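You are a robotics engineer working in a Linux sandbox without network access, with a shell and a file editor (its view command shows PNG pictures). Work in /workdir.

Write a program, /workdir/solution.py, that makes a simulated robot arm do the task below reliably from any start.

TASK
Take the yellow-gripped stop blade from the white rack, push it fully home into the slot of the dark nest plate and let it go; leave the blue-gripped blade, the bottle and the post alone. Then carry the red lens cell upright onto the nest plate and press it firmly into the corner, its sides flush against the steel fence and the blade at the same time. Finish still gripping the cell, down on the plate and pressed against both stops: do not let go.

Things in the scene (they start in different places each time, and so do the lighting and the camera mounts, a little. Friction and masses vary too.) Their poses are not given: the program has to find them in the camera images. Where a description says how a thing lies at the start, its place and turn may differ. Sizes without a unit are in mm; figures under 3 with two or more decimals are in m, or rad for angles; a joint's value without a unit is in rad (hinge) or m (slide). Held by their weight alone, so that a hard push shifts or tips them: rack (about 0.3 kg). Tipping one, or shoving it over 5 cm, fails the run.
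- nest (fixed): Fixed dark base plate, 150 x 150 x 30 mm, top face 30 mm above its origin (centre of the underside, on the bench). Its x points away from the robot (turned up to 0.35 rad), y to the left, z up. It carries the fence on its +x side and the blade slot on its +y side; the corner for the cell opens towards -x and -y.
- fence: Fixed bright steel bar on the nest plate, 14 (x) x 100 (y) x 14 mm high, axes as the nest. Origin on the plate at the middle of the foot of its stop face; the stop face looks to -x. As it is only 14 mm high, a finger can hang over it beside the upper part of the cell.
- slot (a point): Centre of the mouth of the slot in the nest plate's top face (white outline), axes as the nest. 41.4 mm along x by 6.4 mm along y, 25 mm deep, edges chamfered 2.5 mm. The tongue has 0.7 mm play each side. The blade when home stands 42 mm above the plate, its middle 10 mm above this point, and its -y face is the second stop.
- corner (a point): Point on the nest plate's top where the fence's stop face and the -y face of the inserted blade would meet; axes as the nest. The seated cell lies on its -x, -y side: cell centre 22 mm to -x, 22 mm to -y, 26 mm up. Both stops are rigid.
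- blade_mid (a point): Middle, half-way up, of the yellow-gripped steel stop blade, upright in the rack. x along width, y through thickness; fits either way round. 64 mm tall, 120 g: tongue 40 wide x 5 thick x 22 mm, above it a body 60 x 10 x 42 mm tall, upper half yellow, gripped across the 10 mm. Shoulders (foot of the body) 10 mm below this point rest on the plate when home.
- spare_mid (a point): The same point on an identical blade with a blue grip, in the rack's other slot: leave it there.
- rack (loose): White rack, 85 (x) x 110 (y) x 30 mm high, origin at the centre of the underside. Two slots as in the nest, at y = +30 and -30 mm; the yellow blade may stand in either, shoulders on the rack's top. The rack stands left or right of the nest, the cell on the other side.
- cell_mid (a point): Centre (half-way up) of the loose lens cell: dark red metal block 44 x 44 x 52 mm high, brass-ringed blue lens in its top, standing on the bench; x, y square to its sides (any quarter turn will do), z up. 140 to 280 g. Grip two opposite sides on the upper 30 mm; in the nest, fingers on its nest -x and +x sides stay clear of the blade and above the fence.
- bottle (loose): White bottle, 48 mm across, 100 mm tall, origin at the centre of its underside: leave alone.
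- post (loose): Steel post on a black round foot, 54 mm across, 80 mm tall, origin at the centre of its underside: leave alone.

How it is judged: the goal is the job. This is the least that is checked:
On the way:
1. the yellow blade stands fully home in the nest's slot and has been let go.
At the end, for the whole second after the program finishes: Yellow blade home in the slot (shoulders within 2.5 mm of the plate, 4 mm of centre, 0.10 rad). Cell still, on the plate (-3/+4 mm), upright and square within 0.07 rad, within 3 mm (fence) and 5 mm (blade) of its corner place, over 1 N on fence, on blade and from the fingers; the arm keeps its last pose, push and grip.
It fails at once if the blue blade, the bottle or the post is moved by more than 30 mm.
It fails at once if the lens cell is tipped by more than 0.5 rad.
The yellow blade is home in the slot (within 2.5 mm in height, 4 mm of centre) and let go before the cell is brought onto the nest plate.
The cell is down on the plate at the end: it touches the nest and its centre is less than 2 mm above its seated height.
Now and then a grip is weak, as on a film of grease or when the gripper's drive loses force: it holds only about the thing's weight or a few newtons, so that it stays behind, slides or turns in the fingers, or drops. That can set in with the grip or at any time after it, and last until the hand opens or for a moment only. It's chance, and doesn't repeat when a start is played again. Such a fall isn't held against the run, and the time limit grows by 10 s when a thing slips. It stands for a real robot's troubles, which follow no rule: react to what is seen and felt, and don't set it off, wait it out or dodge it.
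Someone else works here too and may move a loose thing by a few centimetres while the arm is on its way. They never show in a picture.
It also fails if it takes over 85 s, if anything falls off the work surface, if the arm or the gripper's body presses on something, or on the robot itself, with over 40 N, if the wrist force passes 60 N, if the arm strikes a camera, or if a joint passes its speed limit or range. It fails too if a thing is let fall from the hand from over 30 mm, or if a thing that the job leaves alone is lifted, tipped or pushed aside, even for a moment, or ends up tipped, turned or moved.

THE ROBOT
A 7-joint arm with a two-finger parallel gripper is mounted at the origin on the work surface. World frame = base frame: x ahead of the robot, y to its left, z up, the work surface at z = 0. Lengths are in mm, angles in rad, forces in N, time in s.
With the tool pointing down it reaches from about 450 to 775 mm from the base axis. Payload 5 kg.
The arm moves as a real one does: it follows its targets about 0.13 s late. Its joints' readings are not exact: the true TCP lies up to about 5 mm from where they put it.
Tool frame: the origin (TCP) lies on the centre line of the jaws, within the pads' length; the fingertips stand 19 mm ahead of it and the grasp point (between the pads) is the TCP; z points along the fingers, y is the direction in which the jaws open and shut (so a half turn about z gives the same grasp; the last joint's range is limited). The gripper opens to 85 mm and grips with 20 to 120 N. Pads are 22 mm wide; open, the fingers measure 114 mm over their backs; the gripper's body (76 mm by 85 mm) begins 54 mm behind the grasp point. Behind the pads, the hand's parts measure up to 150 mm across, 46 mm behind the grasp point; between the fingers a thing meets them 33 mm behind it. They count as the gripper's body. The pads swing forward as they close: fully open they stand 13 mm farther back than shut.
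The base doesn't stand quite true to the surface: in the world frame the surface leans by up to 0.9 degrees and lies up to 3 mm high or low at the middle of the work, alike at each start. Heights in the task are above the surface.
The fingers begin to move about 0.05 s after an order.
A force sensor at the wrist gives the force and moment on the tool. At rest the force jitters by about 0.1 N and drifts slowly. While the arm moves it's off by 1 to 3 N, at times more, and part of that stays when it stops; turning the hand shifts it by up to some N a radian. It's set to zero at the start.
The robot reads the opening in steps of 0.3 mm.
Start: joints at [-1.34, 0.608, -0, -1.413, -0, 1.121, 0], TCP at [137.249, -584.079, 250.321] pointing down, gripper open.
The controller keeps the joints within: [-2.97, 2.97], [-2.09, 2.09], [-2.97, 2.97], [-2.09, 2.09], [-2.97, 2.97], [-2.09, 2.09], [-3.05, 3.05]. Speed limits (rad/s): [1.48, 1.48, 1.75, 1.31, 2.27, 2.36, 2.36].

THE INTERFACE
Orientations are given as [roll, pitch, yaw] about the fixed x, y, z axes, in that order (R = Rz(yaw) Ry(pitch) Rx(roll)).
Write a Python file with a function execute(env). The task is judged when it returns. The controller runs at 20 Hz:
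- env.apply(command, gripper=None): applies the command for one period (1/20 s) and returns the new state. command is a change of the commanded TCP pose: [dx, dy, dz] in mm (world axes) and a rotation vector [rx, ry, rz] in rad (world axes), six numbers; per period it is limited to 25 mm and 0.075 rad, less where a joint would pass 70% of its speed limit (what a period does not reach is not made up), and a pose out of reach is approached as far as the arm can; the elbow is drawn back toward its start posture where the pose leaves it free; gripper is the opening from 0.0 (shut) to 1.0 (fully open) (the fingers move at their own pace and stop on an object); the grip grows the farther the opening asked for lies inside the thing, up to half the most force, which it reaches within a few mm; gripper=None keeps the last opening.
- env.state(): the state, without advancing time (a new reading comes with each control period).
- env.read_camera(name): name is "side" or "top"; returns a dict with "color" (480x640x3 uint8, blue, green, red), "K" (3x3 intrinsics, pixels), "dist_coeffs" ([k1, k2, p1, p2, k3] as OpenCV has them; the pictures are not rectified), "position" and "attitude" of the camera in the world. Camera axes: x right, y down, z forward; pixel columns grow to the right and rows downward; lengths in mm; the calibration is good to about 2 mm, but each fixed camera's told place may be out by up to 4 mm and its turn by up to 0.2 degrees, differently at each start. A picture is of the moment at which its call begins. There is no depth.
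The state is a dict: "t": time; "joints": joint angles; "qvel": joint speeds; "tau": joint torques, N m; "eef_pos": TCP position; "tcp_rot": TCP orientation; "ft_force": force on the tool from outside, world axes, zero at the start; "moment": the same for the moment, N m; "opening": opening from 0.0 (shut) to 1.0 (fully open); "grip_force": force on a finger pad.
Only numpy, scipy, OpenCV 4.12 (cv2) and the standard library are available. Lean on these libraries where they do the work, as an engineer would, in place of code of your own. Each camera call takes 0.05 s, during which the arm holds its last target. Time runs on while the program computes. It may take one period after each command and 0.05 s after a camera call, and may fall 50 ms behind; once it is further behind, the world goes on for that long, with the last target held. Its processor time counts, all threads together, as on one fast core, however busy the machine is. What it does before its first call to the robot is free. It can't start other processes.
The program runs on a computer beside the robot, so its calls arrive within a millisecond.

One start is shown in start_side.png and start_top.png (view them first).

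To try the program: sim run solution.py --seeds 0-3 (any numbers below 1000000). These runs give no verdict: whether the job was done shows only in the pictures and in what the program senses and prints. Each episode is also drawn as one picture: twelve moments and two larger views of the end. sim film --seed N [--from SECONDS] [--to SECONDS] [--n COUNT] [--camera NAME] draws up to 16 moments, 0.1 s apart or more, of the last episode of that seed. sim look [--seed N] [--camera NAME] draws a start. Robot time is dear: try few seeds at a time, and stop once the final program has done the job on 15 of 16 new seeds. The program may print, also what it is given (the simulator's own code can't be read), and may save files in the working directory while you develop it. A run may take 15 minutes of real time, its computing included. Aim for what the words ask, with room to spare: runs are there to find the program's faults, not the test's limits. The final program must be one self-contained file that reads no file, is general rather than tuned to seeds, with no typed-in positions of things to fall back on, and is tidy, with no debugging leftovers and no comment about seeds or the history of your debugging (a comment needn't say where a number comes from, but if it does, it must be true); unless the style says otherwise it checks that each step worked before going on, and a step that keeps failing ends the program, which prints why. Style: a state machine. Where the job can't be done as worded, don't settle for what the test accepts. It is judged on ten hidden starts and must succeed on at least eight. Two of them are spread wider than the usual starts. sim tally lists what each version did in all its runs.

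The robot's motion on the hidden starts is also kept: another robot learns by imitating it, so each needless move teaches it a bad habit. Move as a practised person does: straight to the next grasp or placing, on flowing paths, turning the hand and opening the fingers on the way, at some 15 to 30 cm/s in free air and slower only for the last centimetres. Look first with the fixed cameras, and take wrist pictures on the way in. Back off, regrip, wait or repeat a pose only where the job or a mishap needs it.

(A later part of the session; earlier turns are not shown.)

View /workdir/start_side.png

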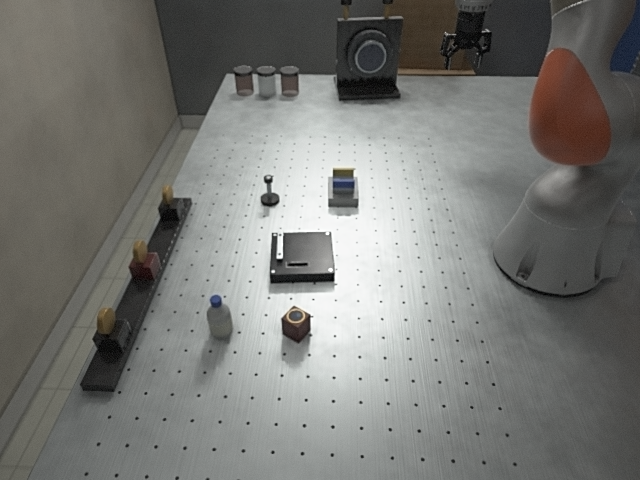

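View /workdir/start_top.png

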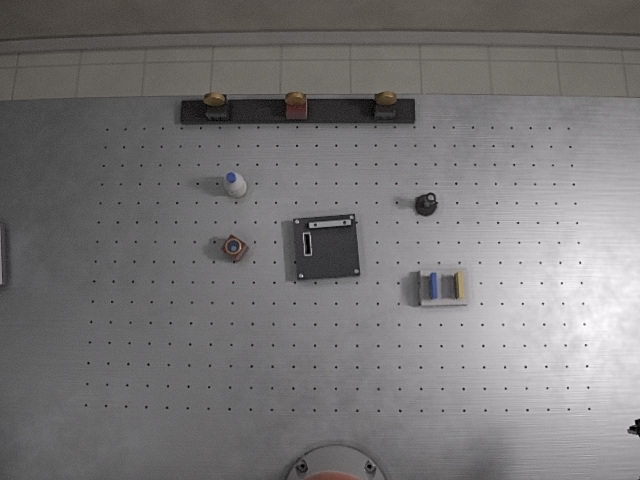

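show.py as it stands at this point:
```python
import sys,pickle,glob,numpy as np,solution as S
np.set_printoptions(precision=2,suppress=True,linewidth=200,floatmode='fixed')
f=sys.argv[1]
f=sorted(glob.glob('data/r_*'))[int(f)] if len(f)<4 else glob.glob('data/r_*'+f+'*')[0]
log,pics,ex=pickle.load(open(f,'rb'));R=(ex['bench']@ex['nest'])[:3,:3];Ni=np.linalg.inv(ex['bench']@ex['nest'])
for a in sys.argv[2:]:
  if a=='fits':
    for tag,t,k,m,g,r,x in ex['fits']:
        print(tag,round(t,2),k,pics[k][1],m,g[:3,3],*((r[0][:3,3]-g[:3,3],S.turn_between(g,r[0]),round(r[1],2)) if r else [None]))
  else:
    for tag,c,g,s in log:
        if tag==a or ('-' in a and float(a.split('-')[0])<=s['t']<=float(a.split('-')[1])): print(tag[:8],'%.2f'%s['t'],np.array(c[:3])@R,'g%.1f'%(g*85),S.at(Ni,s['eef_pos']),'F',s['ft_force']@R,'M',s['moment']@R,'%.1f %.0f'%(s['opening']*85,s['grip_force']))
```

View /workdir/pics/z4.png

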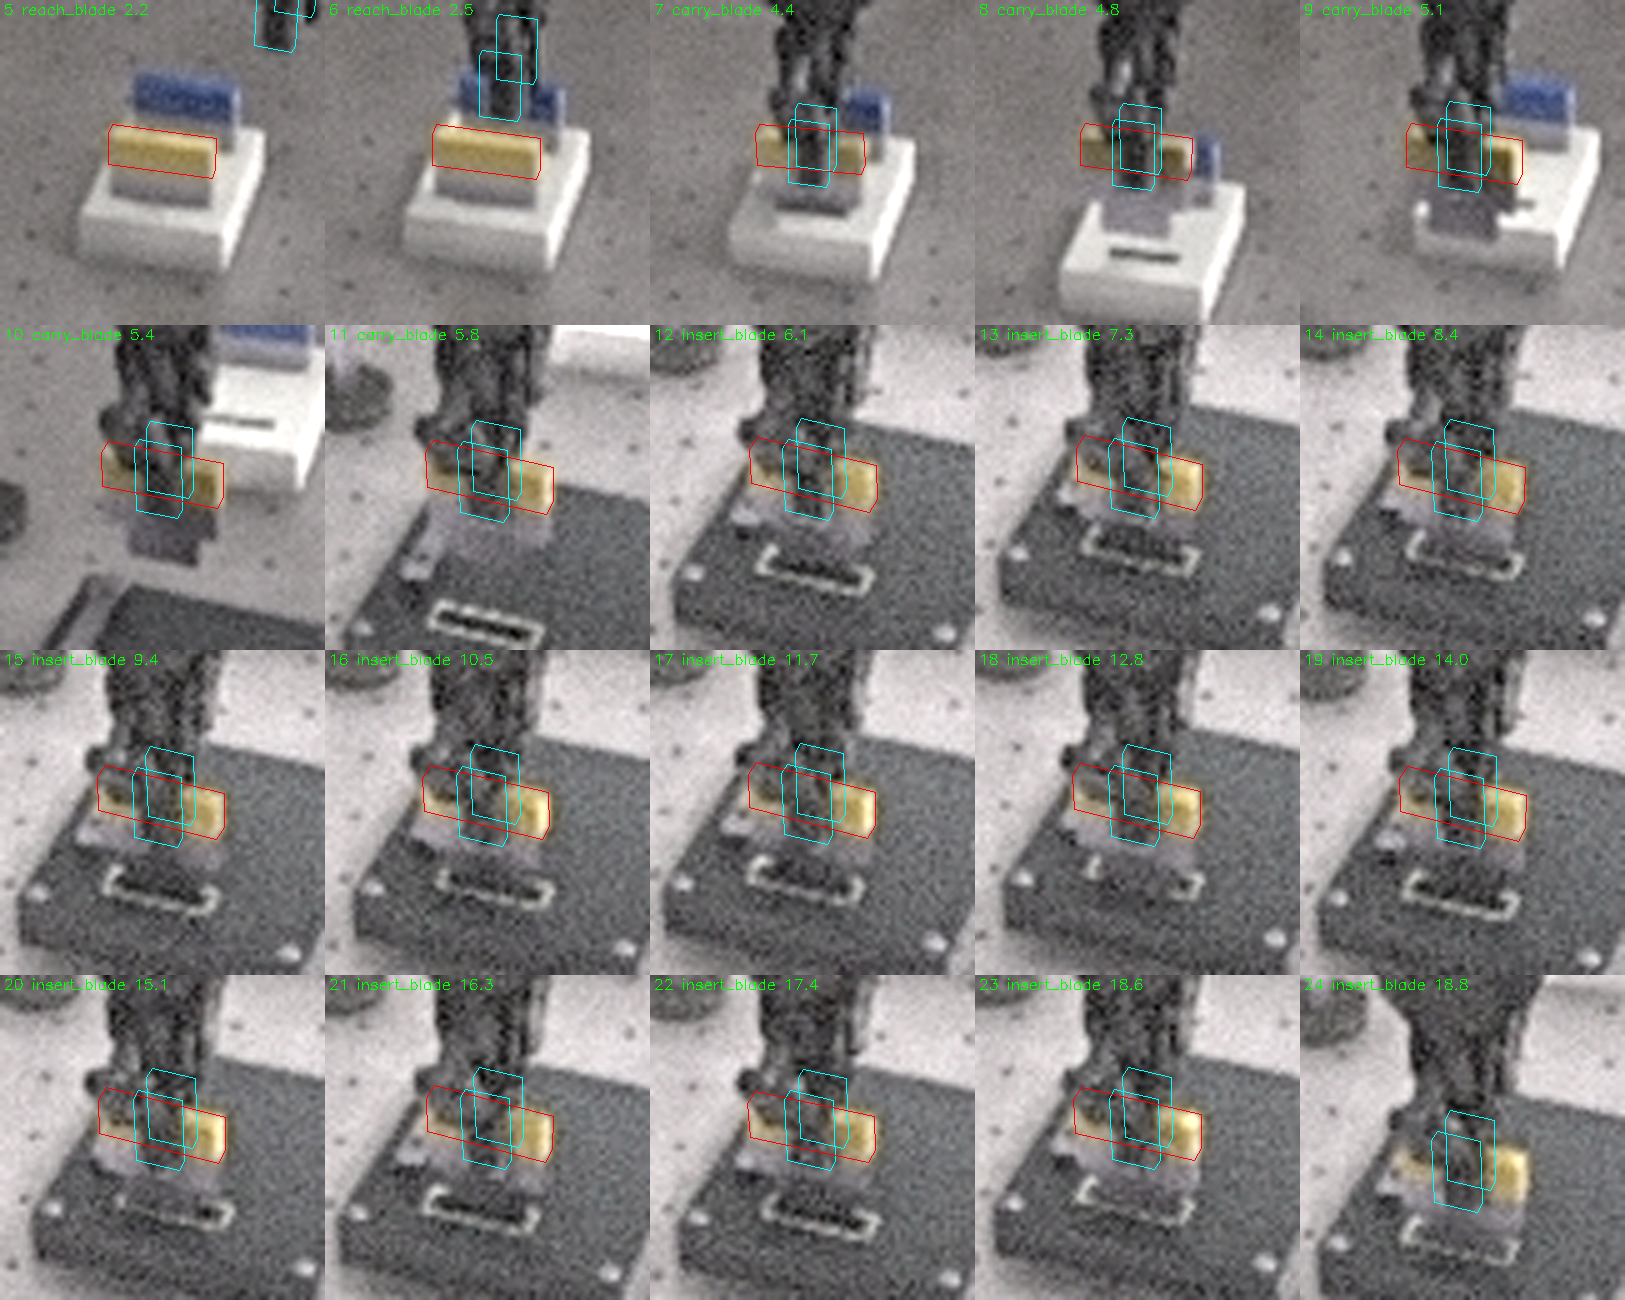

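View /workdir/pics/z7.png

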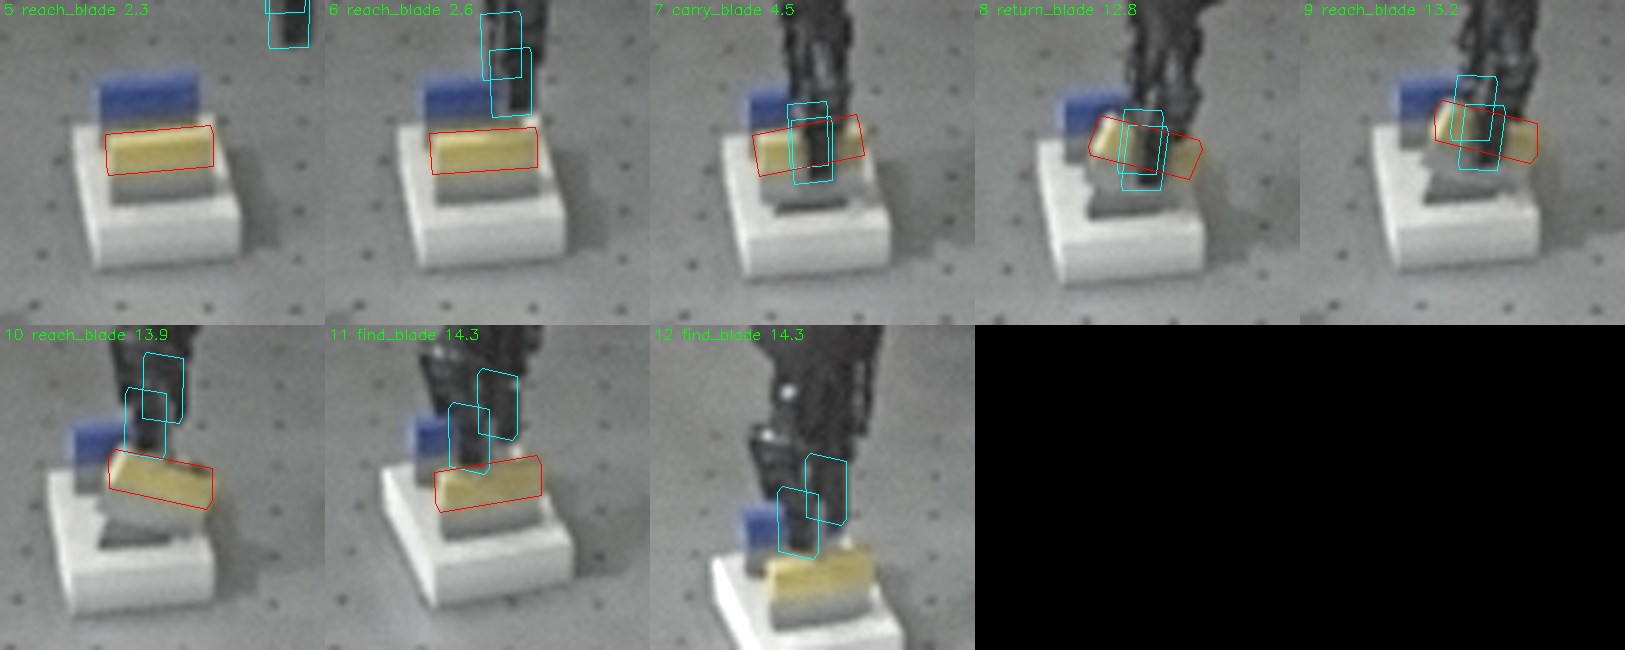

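```bash
cd /workdir; python3 show.py 405012 6.3-12.9 | awk 'NR%6==0'; python3 show.py 381975 insert_blade | awk '$2>7.3' | grep -B1 -A0 "F \[.*[0-9][0-9]\.[0-9][0-9]\] M" | awk 'NR%5==0' | head -14; for f in 382767 382275 383164; do echo; python3 show.py $f insert_blade | awk 'NR>14' | cut -c1-150 | awk 'NR%2==0'; done; sim tally
```

```text
return_b 6.58 [-0.05 -0.02 -0.10] g0.0 [  28.25 -276.69   82.22] F [-2.01 -0.52  3.24] M [-0.15  0.34  0.00] 9.2 40
return_b 6.88 [-0.05 -0.02 -0.10] g0.0 [  27.94 -276.81   81.66] F [-1.78 -0.61  3.44] M [-0.15  0.36  0.00] 9.5 40
return_b 7.17 [-0.05 -0.03 -0.09] g0.0 [  27.63 -276.95   81.10] F [-2.04 -0.46  3.44] M [-0.12  0.38  0.01] 9.5 40
return_b 7.47 [-0.06 -0.02 -0.09] g0.0 [  27.32 -277.07   80.52] F [-2.11 -0.21  3.21] M [-0.12  0.38  0.01] 9.5 40
return_b 7.78 [-0.06 -0.02 -0.09] g0.0 [  27.00 -277.17   79.96] F [-2.13 -0.55  3.42] M [-0.14  0.37  0.01] 9.5 40
return_b 8.07 [-0.05 -0.03 -0.10] g0.0 [  26.68 -277.28   79.40] F [-2.01 -0.55  3.09] M [-0.16  0.36 -0.00] 9.5 40
return_b 8.38 [-0.06 -0.04 -0.10] g0.0 [  26.34 -277.42   78.81] F [-1.99 -0.96  2.45] M [-0.16  0.36  0.01] 9.5 40
return_b 8.68 [-0.05 -0.03 -0.10] g0.0 [  26.03 -277.59   78.24] F [-2.08 -0.81  2.78] M [-0.12  0.38  0.01] 9.5 40
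return_b 8.97 [-0.05 -0.02 -0.11] g0.0 [  25.73 -277.73   77.64] F [-1.83 -0.27  2.46] M [-0.07  0.39  0.00] 9.5 40
return_b 9.28 [-0.05 -0.01 -0.10] g0.0 [  25.43 -277.84   77.05] F [-2.27 -0.60  2.22] M [-0.11  0.37 -0.00] 9.5 40
return_b 9.57 [-0.08 -0.03 -0.09] g0.0 [  25.08 -277.97   76.45] F [-2.39 -0.29  2.33] M [-0.12  0.38  0.01] 9.5 40
return_b 9.88 [-0.06 -0.03 -0.10] g0.0 [  24.68 -278.11   75.86] F [-2.11 -0.92  2.57] M [-0.17  0.35 -0.01] 9.5 40
return_b 10.18 [-0.06 -0.01 -0.10] g0.0 [  24.31 -278.27   75.26] F [-2.28 -0.60  2.29] M [-0.14  0.38  0.01] 9.5 40
return_b 10.47 [-0.06 -0.02 -0.09] g0.0 [  23.95 -278.41   74.66] F [-2.30 -0.51  2.05] M [-0.19  0.36 -0.00] 9.5 40
return_b 10.78 [-0.06 -0.03 -0.10] g0.0 [  23.58 -278.56   74.06] F [-2.22 -0.84  2.27] M [-0.19  0.36 -0.01] 9.5 40
return_b 11.07 [-0.04 -0.01 -0.10] g0.0 [  23.23 -278.69   73.45] F [-1.98 -0.32  2.21] M [-0.18  0.37 -0.00] 9.5 40
return_b 11.38 [-0.04 -0.02 -0.10] g0.0 [  22.97 -278.78   72.84] F [-1.80 -0.58  2.19] M [-0.16  0.36 -0.02] 9.5 40
return_b 11.68 [-0.03 -0.02 -0.10] g0.0 [  22.72 -278.89   72.23] F [-1.56 -0.86  2.33] M [-0.11  0.39 -0.02] 9.5 40
return_b 11.97 [-0.03 -0.01 -0.11] g0.0 [  22.50 -279.01   71.61] F [-1.79 -0.28  2.00] M [-0.06  0.41 -0.02] 9.5 40
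return_b 12.28 [-0.05 -0.01 -0.07] g0.0 [  22.36 -279.08   71.12] F [-1.75 -0.05  5.55] M [0.16 0.27 0.00] 9.2 65
return_b 12.57 [-0.05 -0.00 -0.03] g0.0 [  22.22 -279.11   70.89] F [-1.98  0.17  7.64] M [0.22 0.09 0.03] 9.2 65
insert_b 8.18 [-0.07 -0.02  0.76] g0.0 [ 8.59 51.34 87.38] F [-3.85 -1.16 20.54] M [-0.36  1.08  0.00] 9.2 62
--
insert_b 9.38 [-0.10 -0.02  0.01] g0.0 [ 8.57 44.69 87.53] F [-0.92  0.17 13.05] M [-0.04  0.37 -0.00] 9.2 61
insert_b 10.32 [-0.14 -0.00 -0.20] g0.0 [12.63 48.35 87.05] F [-1.73 -0.42 11.54] M [-0.12  0.36 -0.02] 9.2 61
--
insert_b 11.57 [-0.03 -0.01  0.04] g0.0 [ 4.77 48.16 86.98] F [-0.42 -0.09 11.15] M [-0.11  0.39  0.01] 9.2 61
insert_b 12.53 [-0.00 -0.00 -0.46] g0.0 [ 8.70 55.06 87.54] F [-1.16 -0.45 12.74] M [-0.20  0.54 -0.01] 9.2 61
insert_b 12.78 [-0.00  0.00  0.42] g0.0 [ 8.73 55.08 87.56] F [ 0.94  0.46 10.62] M [0.00 0.01 0.01] 9.2 61
insert_b 13.82 [-0.21 -0.05 -0.08] g0.0 [ 8.83 41.23 87.50] F [-2.55 -0.13 16.63] M [-0.14  0.82 -0.01] 9.2 62
insert_b 14.88 [-0.00 -0.00 -0.46] g0.0 [12.58 52.17 87.58] F [-0.44 -0.22  9.41] M [-0.09  0.27  0.00] 9.2 60
insert_b 15.12 [0.00 0.00 0.41] g0.0 [12.60 52.20 87.55] F [ 0.73 -0.19 10.72] M [-0.02  0.07  0.01] 9.2 61
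insert_b 16.18 [-0.11 -0.01  0.03] g0.0 [ 4.73 44.28 87.48] F [-2.04 -0.24 13.89] M [-0.11  0.61 -0.01] 9.2 61
insert_b 17.18 [-0.04 -0.00  0.66] g0.0 [12.72 44.30 87.50] F [-3.56 -0.75 18.92] M [-0.23  0.91  0.00] 9.2 62
--

insert_b 7.04 [ 0.06 -0.01 -0.47] g0.0 [ 7.82 47.18 87.43] F [ 1.38 -0.47 -0.93] M [ 0.01 -0.52  0.00] 8.9 59
insert_b 7.14 [ 0.05 -0.01 -0.48] g0.0 [ 7.89 47.17 86.84] F [ 1.38 -0.25 -1.40] M [ 0.01 -0.49 -0.01] 8.9 59
insert_b 7.24 [ 0.04 -0.00 -0.49] g0.0 [ 7.95 47.16 85.95] F [ 1.83 -0.31 -1.34] M [ 0.00 -0.45 -0.00] 8.9 59
insert_b 7.34 [ 0.02 -0.01 -0.60] g0.0 [ 8.01 47.15 84.97] F [ 0.94 -0.40 -1.13] M [-0.00 -0.36 -0.01] 8.9 59
insert_b 7.44 [ 0.01 -0.00  1.14] g0.0 [ 8.18 47.16 84.00] F [ 0.29 -0.17  8.59] M [ 0.01 -0.04  0.00] 8.9 60
insert_b 7.54 [ 0.00  0.00 -0.20] g0.0 [ 8.16 47.16 83.94] F [ 0.03 -0.11  5.65] M [ 0.05 -0.02  0.01] 8.9 60
insert_b 7.64 [ 0.00  0.00 -0.02] g0.0 [ 8.19 47.16 83.86] F [-0.25 -0.19  7.48] M [0.04 0.06 0.01] 8.9 60
insert_b 7.74 [ 0.11  0.00 -0.80] g0.0 [ 8.35 47.17 83.63] F [ 3.38 -0.23 -1.62] M [ 0.05 -0.99  0.01] 8.9 59
insert_b 7.84 [ 0.12  0.00 -1.25] g0.0 [ 8.52 47.17 82.76] F [ 2.99 -0.14 -0.65] M [ 0.08 -0.89 -0.00] 8.9 59
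insert_b 7.94 [ 0.11  0.01 -1.50] g0.0 [ 8.68 47.17 80.74] F [ 2.38  0.29 -0.46] M [ 0.12 -0.71  0.01] 8.9 59
insert_b 8.04 [ 0.05  0.02 -1.50] g0.0 [ 8.79 47.20 77.97] F [ 1.66  0.42 -0.73] M [ 0.15 -0.51  0.01] 8.9 59
insert_b 8.14 [ 0.04  0.01 -1.50] g0.0 [ 8.87 47.22 75.00] F [ 0.89  0.21 -1.30] M [ 0.14 -0.36  0.01] 8.9 59
insert_b 8.24 [ 0.01 -0.00 -1.03] g0.0 [ 8.92 47.25 72.03] F [ 0.73  0.32 -1.57] M [ 0.14 -0.29  0.00] 8.9 59
insert_b 8.34 [ 0.02  0.01 -0.54] g0.0 [ 8.94 47.25 69.59] F [ 0.73 -0.01 -1.34] M [ 0.16 -0.27  0.00] 8.9 59
insert_b 8.44 [ 0.00  0.00 -0.28] g0.0 [ 8.95 47.26 68.07] F [ 0.71  0.40 -1.39] M [ 0.15 -0.23  0.01] 8.9 59
insert_b 8.54 [ 0.00  0.00 -0.25] g0.0 [ 8.96 47.27 67.21] F [ 0.36  0.29 -1.55] M [ 0.16 -0.21  0.01] 8.9 59
insert_b 8.64 [ 0.01  0.01 -0.25] g0.0 [ 8.98 47.28 66.64] F [-1.06  0.20  8.09] M [0.09 0.16 0.01] 8.9 60
insert_b 8.74 [-0.17  0.01 -0.07] g0.0 [ 9.02 47.28 66.58] F [-4.57  0.03 20.56] M [0.00 0.92 0.01] 8.9 62
insert_b 8.84 [-0.14  0.00 -0.01] g0.0 [ 8.96 47.29 66.57] F [-2.89 -0.36 19.25] M [-0.06  0.54  0.01] 8.9 62
insert_b 8.94 [0.00 0.00 0.00] g24.0 [ 8.68 47.28 66.34] F [-0.55  0.08 -0.81] M [0.01 0.03 0.01] 14.8 0

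insert_b 7.81 [-0.00 -0.00 -0.49] g0.0 [12.22 47.65 85.51] F [-0.25 -0.56 -1.13] M [-0.03  0.02  0.02] 8.9 58
insert_b 7.91 [-0.00  0.00 -0.55] g0.0 [12.22 47.64 84.52] F [-0.01 -0.97 -1.15] M [-0.04  0.01  0.03] 8.9 58
insert_b 8.01 [ 0.00 -0.00 -0.86] g0.0 [12.22 47.64 83.44] F [ 0.14 -0.35 -1.01] M [-0.04 -0.00  0.01] 8.9 58
insert_b 8.11 [ 0.00 -0.00 -1.35] g0.0 [12.23 47.65 81.92] F [ 0.15 -0.32 -0.86] M [-0.01  0.02  0.00] 8.9 58
insert_b 8.21 [ 0.00  0.00 -1.50] g0.0 [12.24 47.65 79.65] F [-0.16 -0.70 -0.83] M [-0.03  0.00  0.02] 8.9 58
insert_b 8.31 [ 0.00  0.00 -1.50] g0.0 [12.22 47.66 76.83] F [ 0.11 -0.47 -1.13] M [-0.02 -0.00  0.01] 8.9 58
insert_b 8.41 [ 0.00  0.00 -1.50] g0.0 [12.23 47.65 73.88] F [ 0.44 -0.28 -1.63] M [-0.01 -0.03 -0.01] 8.9 58
insert_b 8.51 [ 0.00  0.00 -0.93] g0.0 [12.22 47.65 70.95] F [ 0.05 -0.52 -1.26] M [-0.02 -0.00  0.00] 8.9 58
insert_b 8.61 [ 0.01  0.02 -0.49] g0.0 [12.20 47.65 68.67] F [ 0.15 -0.44 -1.09] M [-0.03  0.01  0.02] 8.9 58
insert_b 8.71 [-0.00 -0.00 -0.25] g0.0 [12.20 47.66 67.27] F [ 0.51 -0.74 -1.07] M [-0.02 -0.00  0.01] 8.9 58
insert_b 8.81 [-0.00 -0.00  0.33] g0.0 [12.30 47.68 66.72] F [-3.44 -1.00 16.16] M [-0.15  0.71  0.03] 8.9 61
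insert_b 8.91 [-0.13 -0.01  0.01] g0.0 [12.36 47.69 66.72] F [-3.43 -1.30 15.27] M [-0.15  0.62  0.02] 8.9 61
insert_b 9.01 [0.00 0.00 0.00] g24.0 [12.32 47.70 66.73] F [-1.38 -1.03 13.74] M [-0.10  0.25  0.03] 8.9 61
insert_b 9.11 [0.00 0.00 0.00] g24.0 [11.97 47.64 66.37] F [-0.03 -0.24  0.33] M [-0.01  0.01  0.00] 22.2 0

insert_b 8.82 [ 0.00  0.00 -0.49] g0.0 [11.93 48.55 85.77] F [-1.34 -0.23 -0.67] M [-0.00  0.05 -0.03] 8.9 59
insert_b 8.92 [-0.00  0.00 -0.50] g0.0 [11.94 48.54 84.81] F [-1.14 -0.34 -0.87] M [-0.02  0.03 -0.02] 8.9 59
insert_b 9.02 [ 0.00 -0.00 -0.69] g0.0 [11.95 48.54 83.81] F [-0.74  0.34 -0.60] M [ 0.00  0.03 -0.02] 8.9 59
insert_b 9.12 [-0.00 -0.00 -1.08] g0.0 [11.96 48.55 82.56] F [-0.85 -0.11 -1.28] M [ 0.01  0.03 -0.02] 8.9 59
insert_b 9.22 [ 0.00 -0.00 -1.50] g0.0 [11.97 48.56 80.68] F [-0.85 -0.98 -1.15] M [ 0.00  0.02 -0.01] 8.9 59
insert_b 9.32 [ 0.00 -0.00 -1.50] g0.0 [11.96 48.56 78.07] F [-0.72 -0.72 -0.77] M [-0.01  0.03 -0.02] 8.9 59
insert_b 9.42 [ 0.00 -0.00 -1.50] g0.0 [11.96 48.56 75.16] F [-0.43 -0.61 -1.45] M [-0.01  0.03 -0.01] 8.9 59
insert_b 9.52 [ 0.00  0.00 -1.29] g0.0 [11.95 48.55 72.18] F [-1.10 -0.67 -1.04] M [-0.02  0.04 -0.02] 8.9 59
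insert_b 9.62 [ 0.00  0.00 -0.67] g0.0 [11.93 48.55 69.49] F [-0.83 -0.34 -0.93] M [-0.00  0.04 -0.01] 8.9 59
insert_b 9.72 [ 0.00 -0.00 -0.35] g0.0 [11.92 48.55 67.67] F [-1.02 -0.33 -1.64] M [ 0.00  0.03 -0.02] 8.9 59
insert_b 9.82 [-0.00 -0.00 -0.25] g0.0 [11.93 48.56 66.63] F [-1.23 -0.26 -1.29] M [ 0.00  0.04 -0.02] 8.9 59
insert_b 9.92 [-0.00 -0.00 -0.25] g0.0 [11.94 48.55 65.99] F [-1.37 -0.07 -1.18] M [-0.01  0.04 -0.02] 8.9 59
insert_b 10.02 [-0.00 -0.00 -0.25] g0.0 [11.95 48.55 65.47] F [-0.98  0.19 -1.16] M [ 0.01  0.03 -0.04] 8.9 59
insert_b 10.12 [-0.00 -0.00 -0.25] g0.0 [11.97 48.55 65.04] F [-3.89 -0.19 11.49] M [-0.08  0.52 -0.04] 8.9 60
insert_b 10.22 [-0.15  0.00 -0.04] g0.0 [12.08 48.58 65.00] F [-4.56 -0.54 17.16] M [-0.14  0.74 -0.04] 8.9 61
insert_b 10.32 [-0.08 -0.00  0.01] g0.0 [12.03 48.58 65.01] F [-2.64 -0.81 14.98] M [-0.15  0.29 -0.03] 8.9 61
insert_b 10.42 [0.00 0.00 0.00] g24.0 [11.75 48.56 64.78] F [-1.85 -0.22  0.19] M [-0.01  0.07 -0.04] 14.8 0
version 1, grab.py: 14 runs, on seeds 0-13; peak wrist force 0 N, highest fall 0 mm, largest shift of a thing to be left alone 0 mm
version 2, exp1.py: 1 runs, on seeds 2; peak wrist force 36 N, highest fall 0 mm, largest shift of a thing to be left alone 2 mm
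version 3, dev.py: 8 runs, on seeds 2-8; peak wrist force 29 N, highest fall 0 mm, largest shift of a thing to be left alone 17 mm
The program as it stands hasn't run.
```

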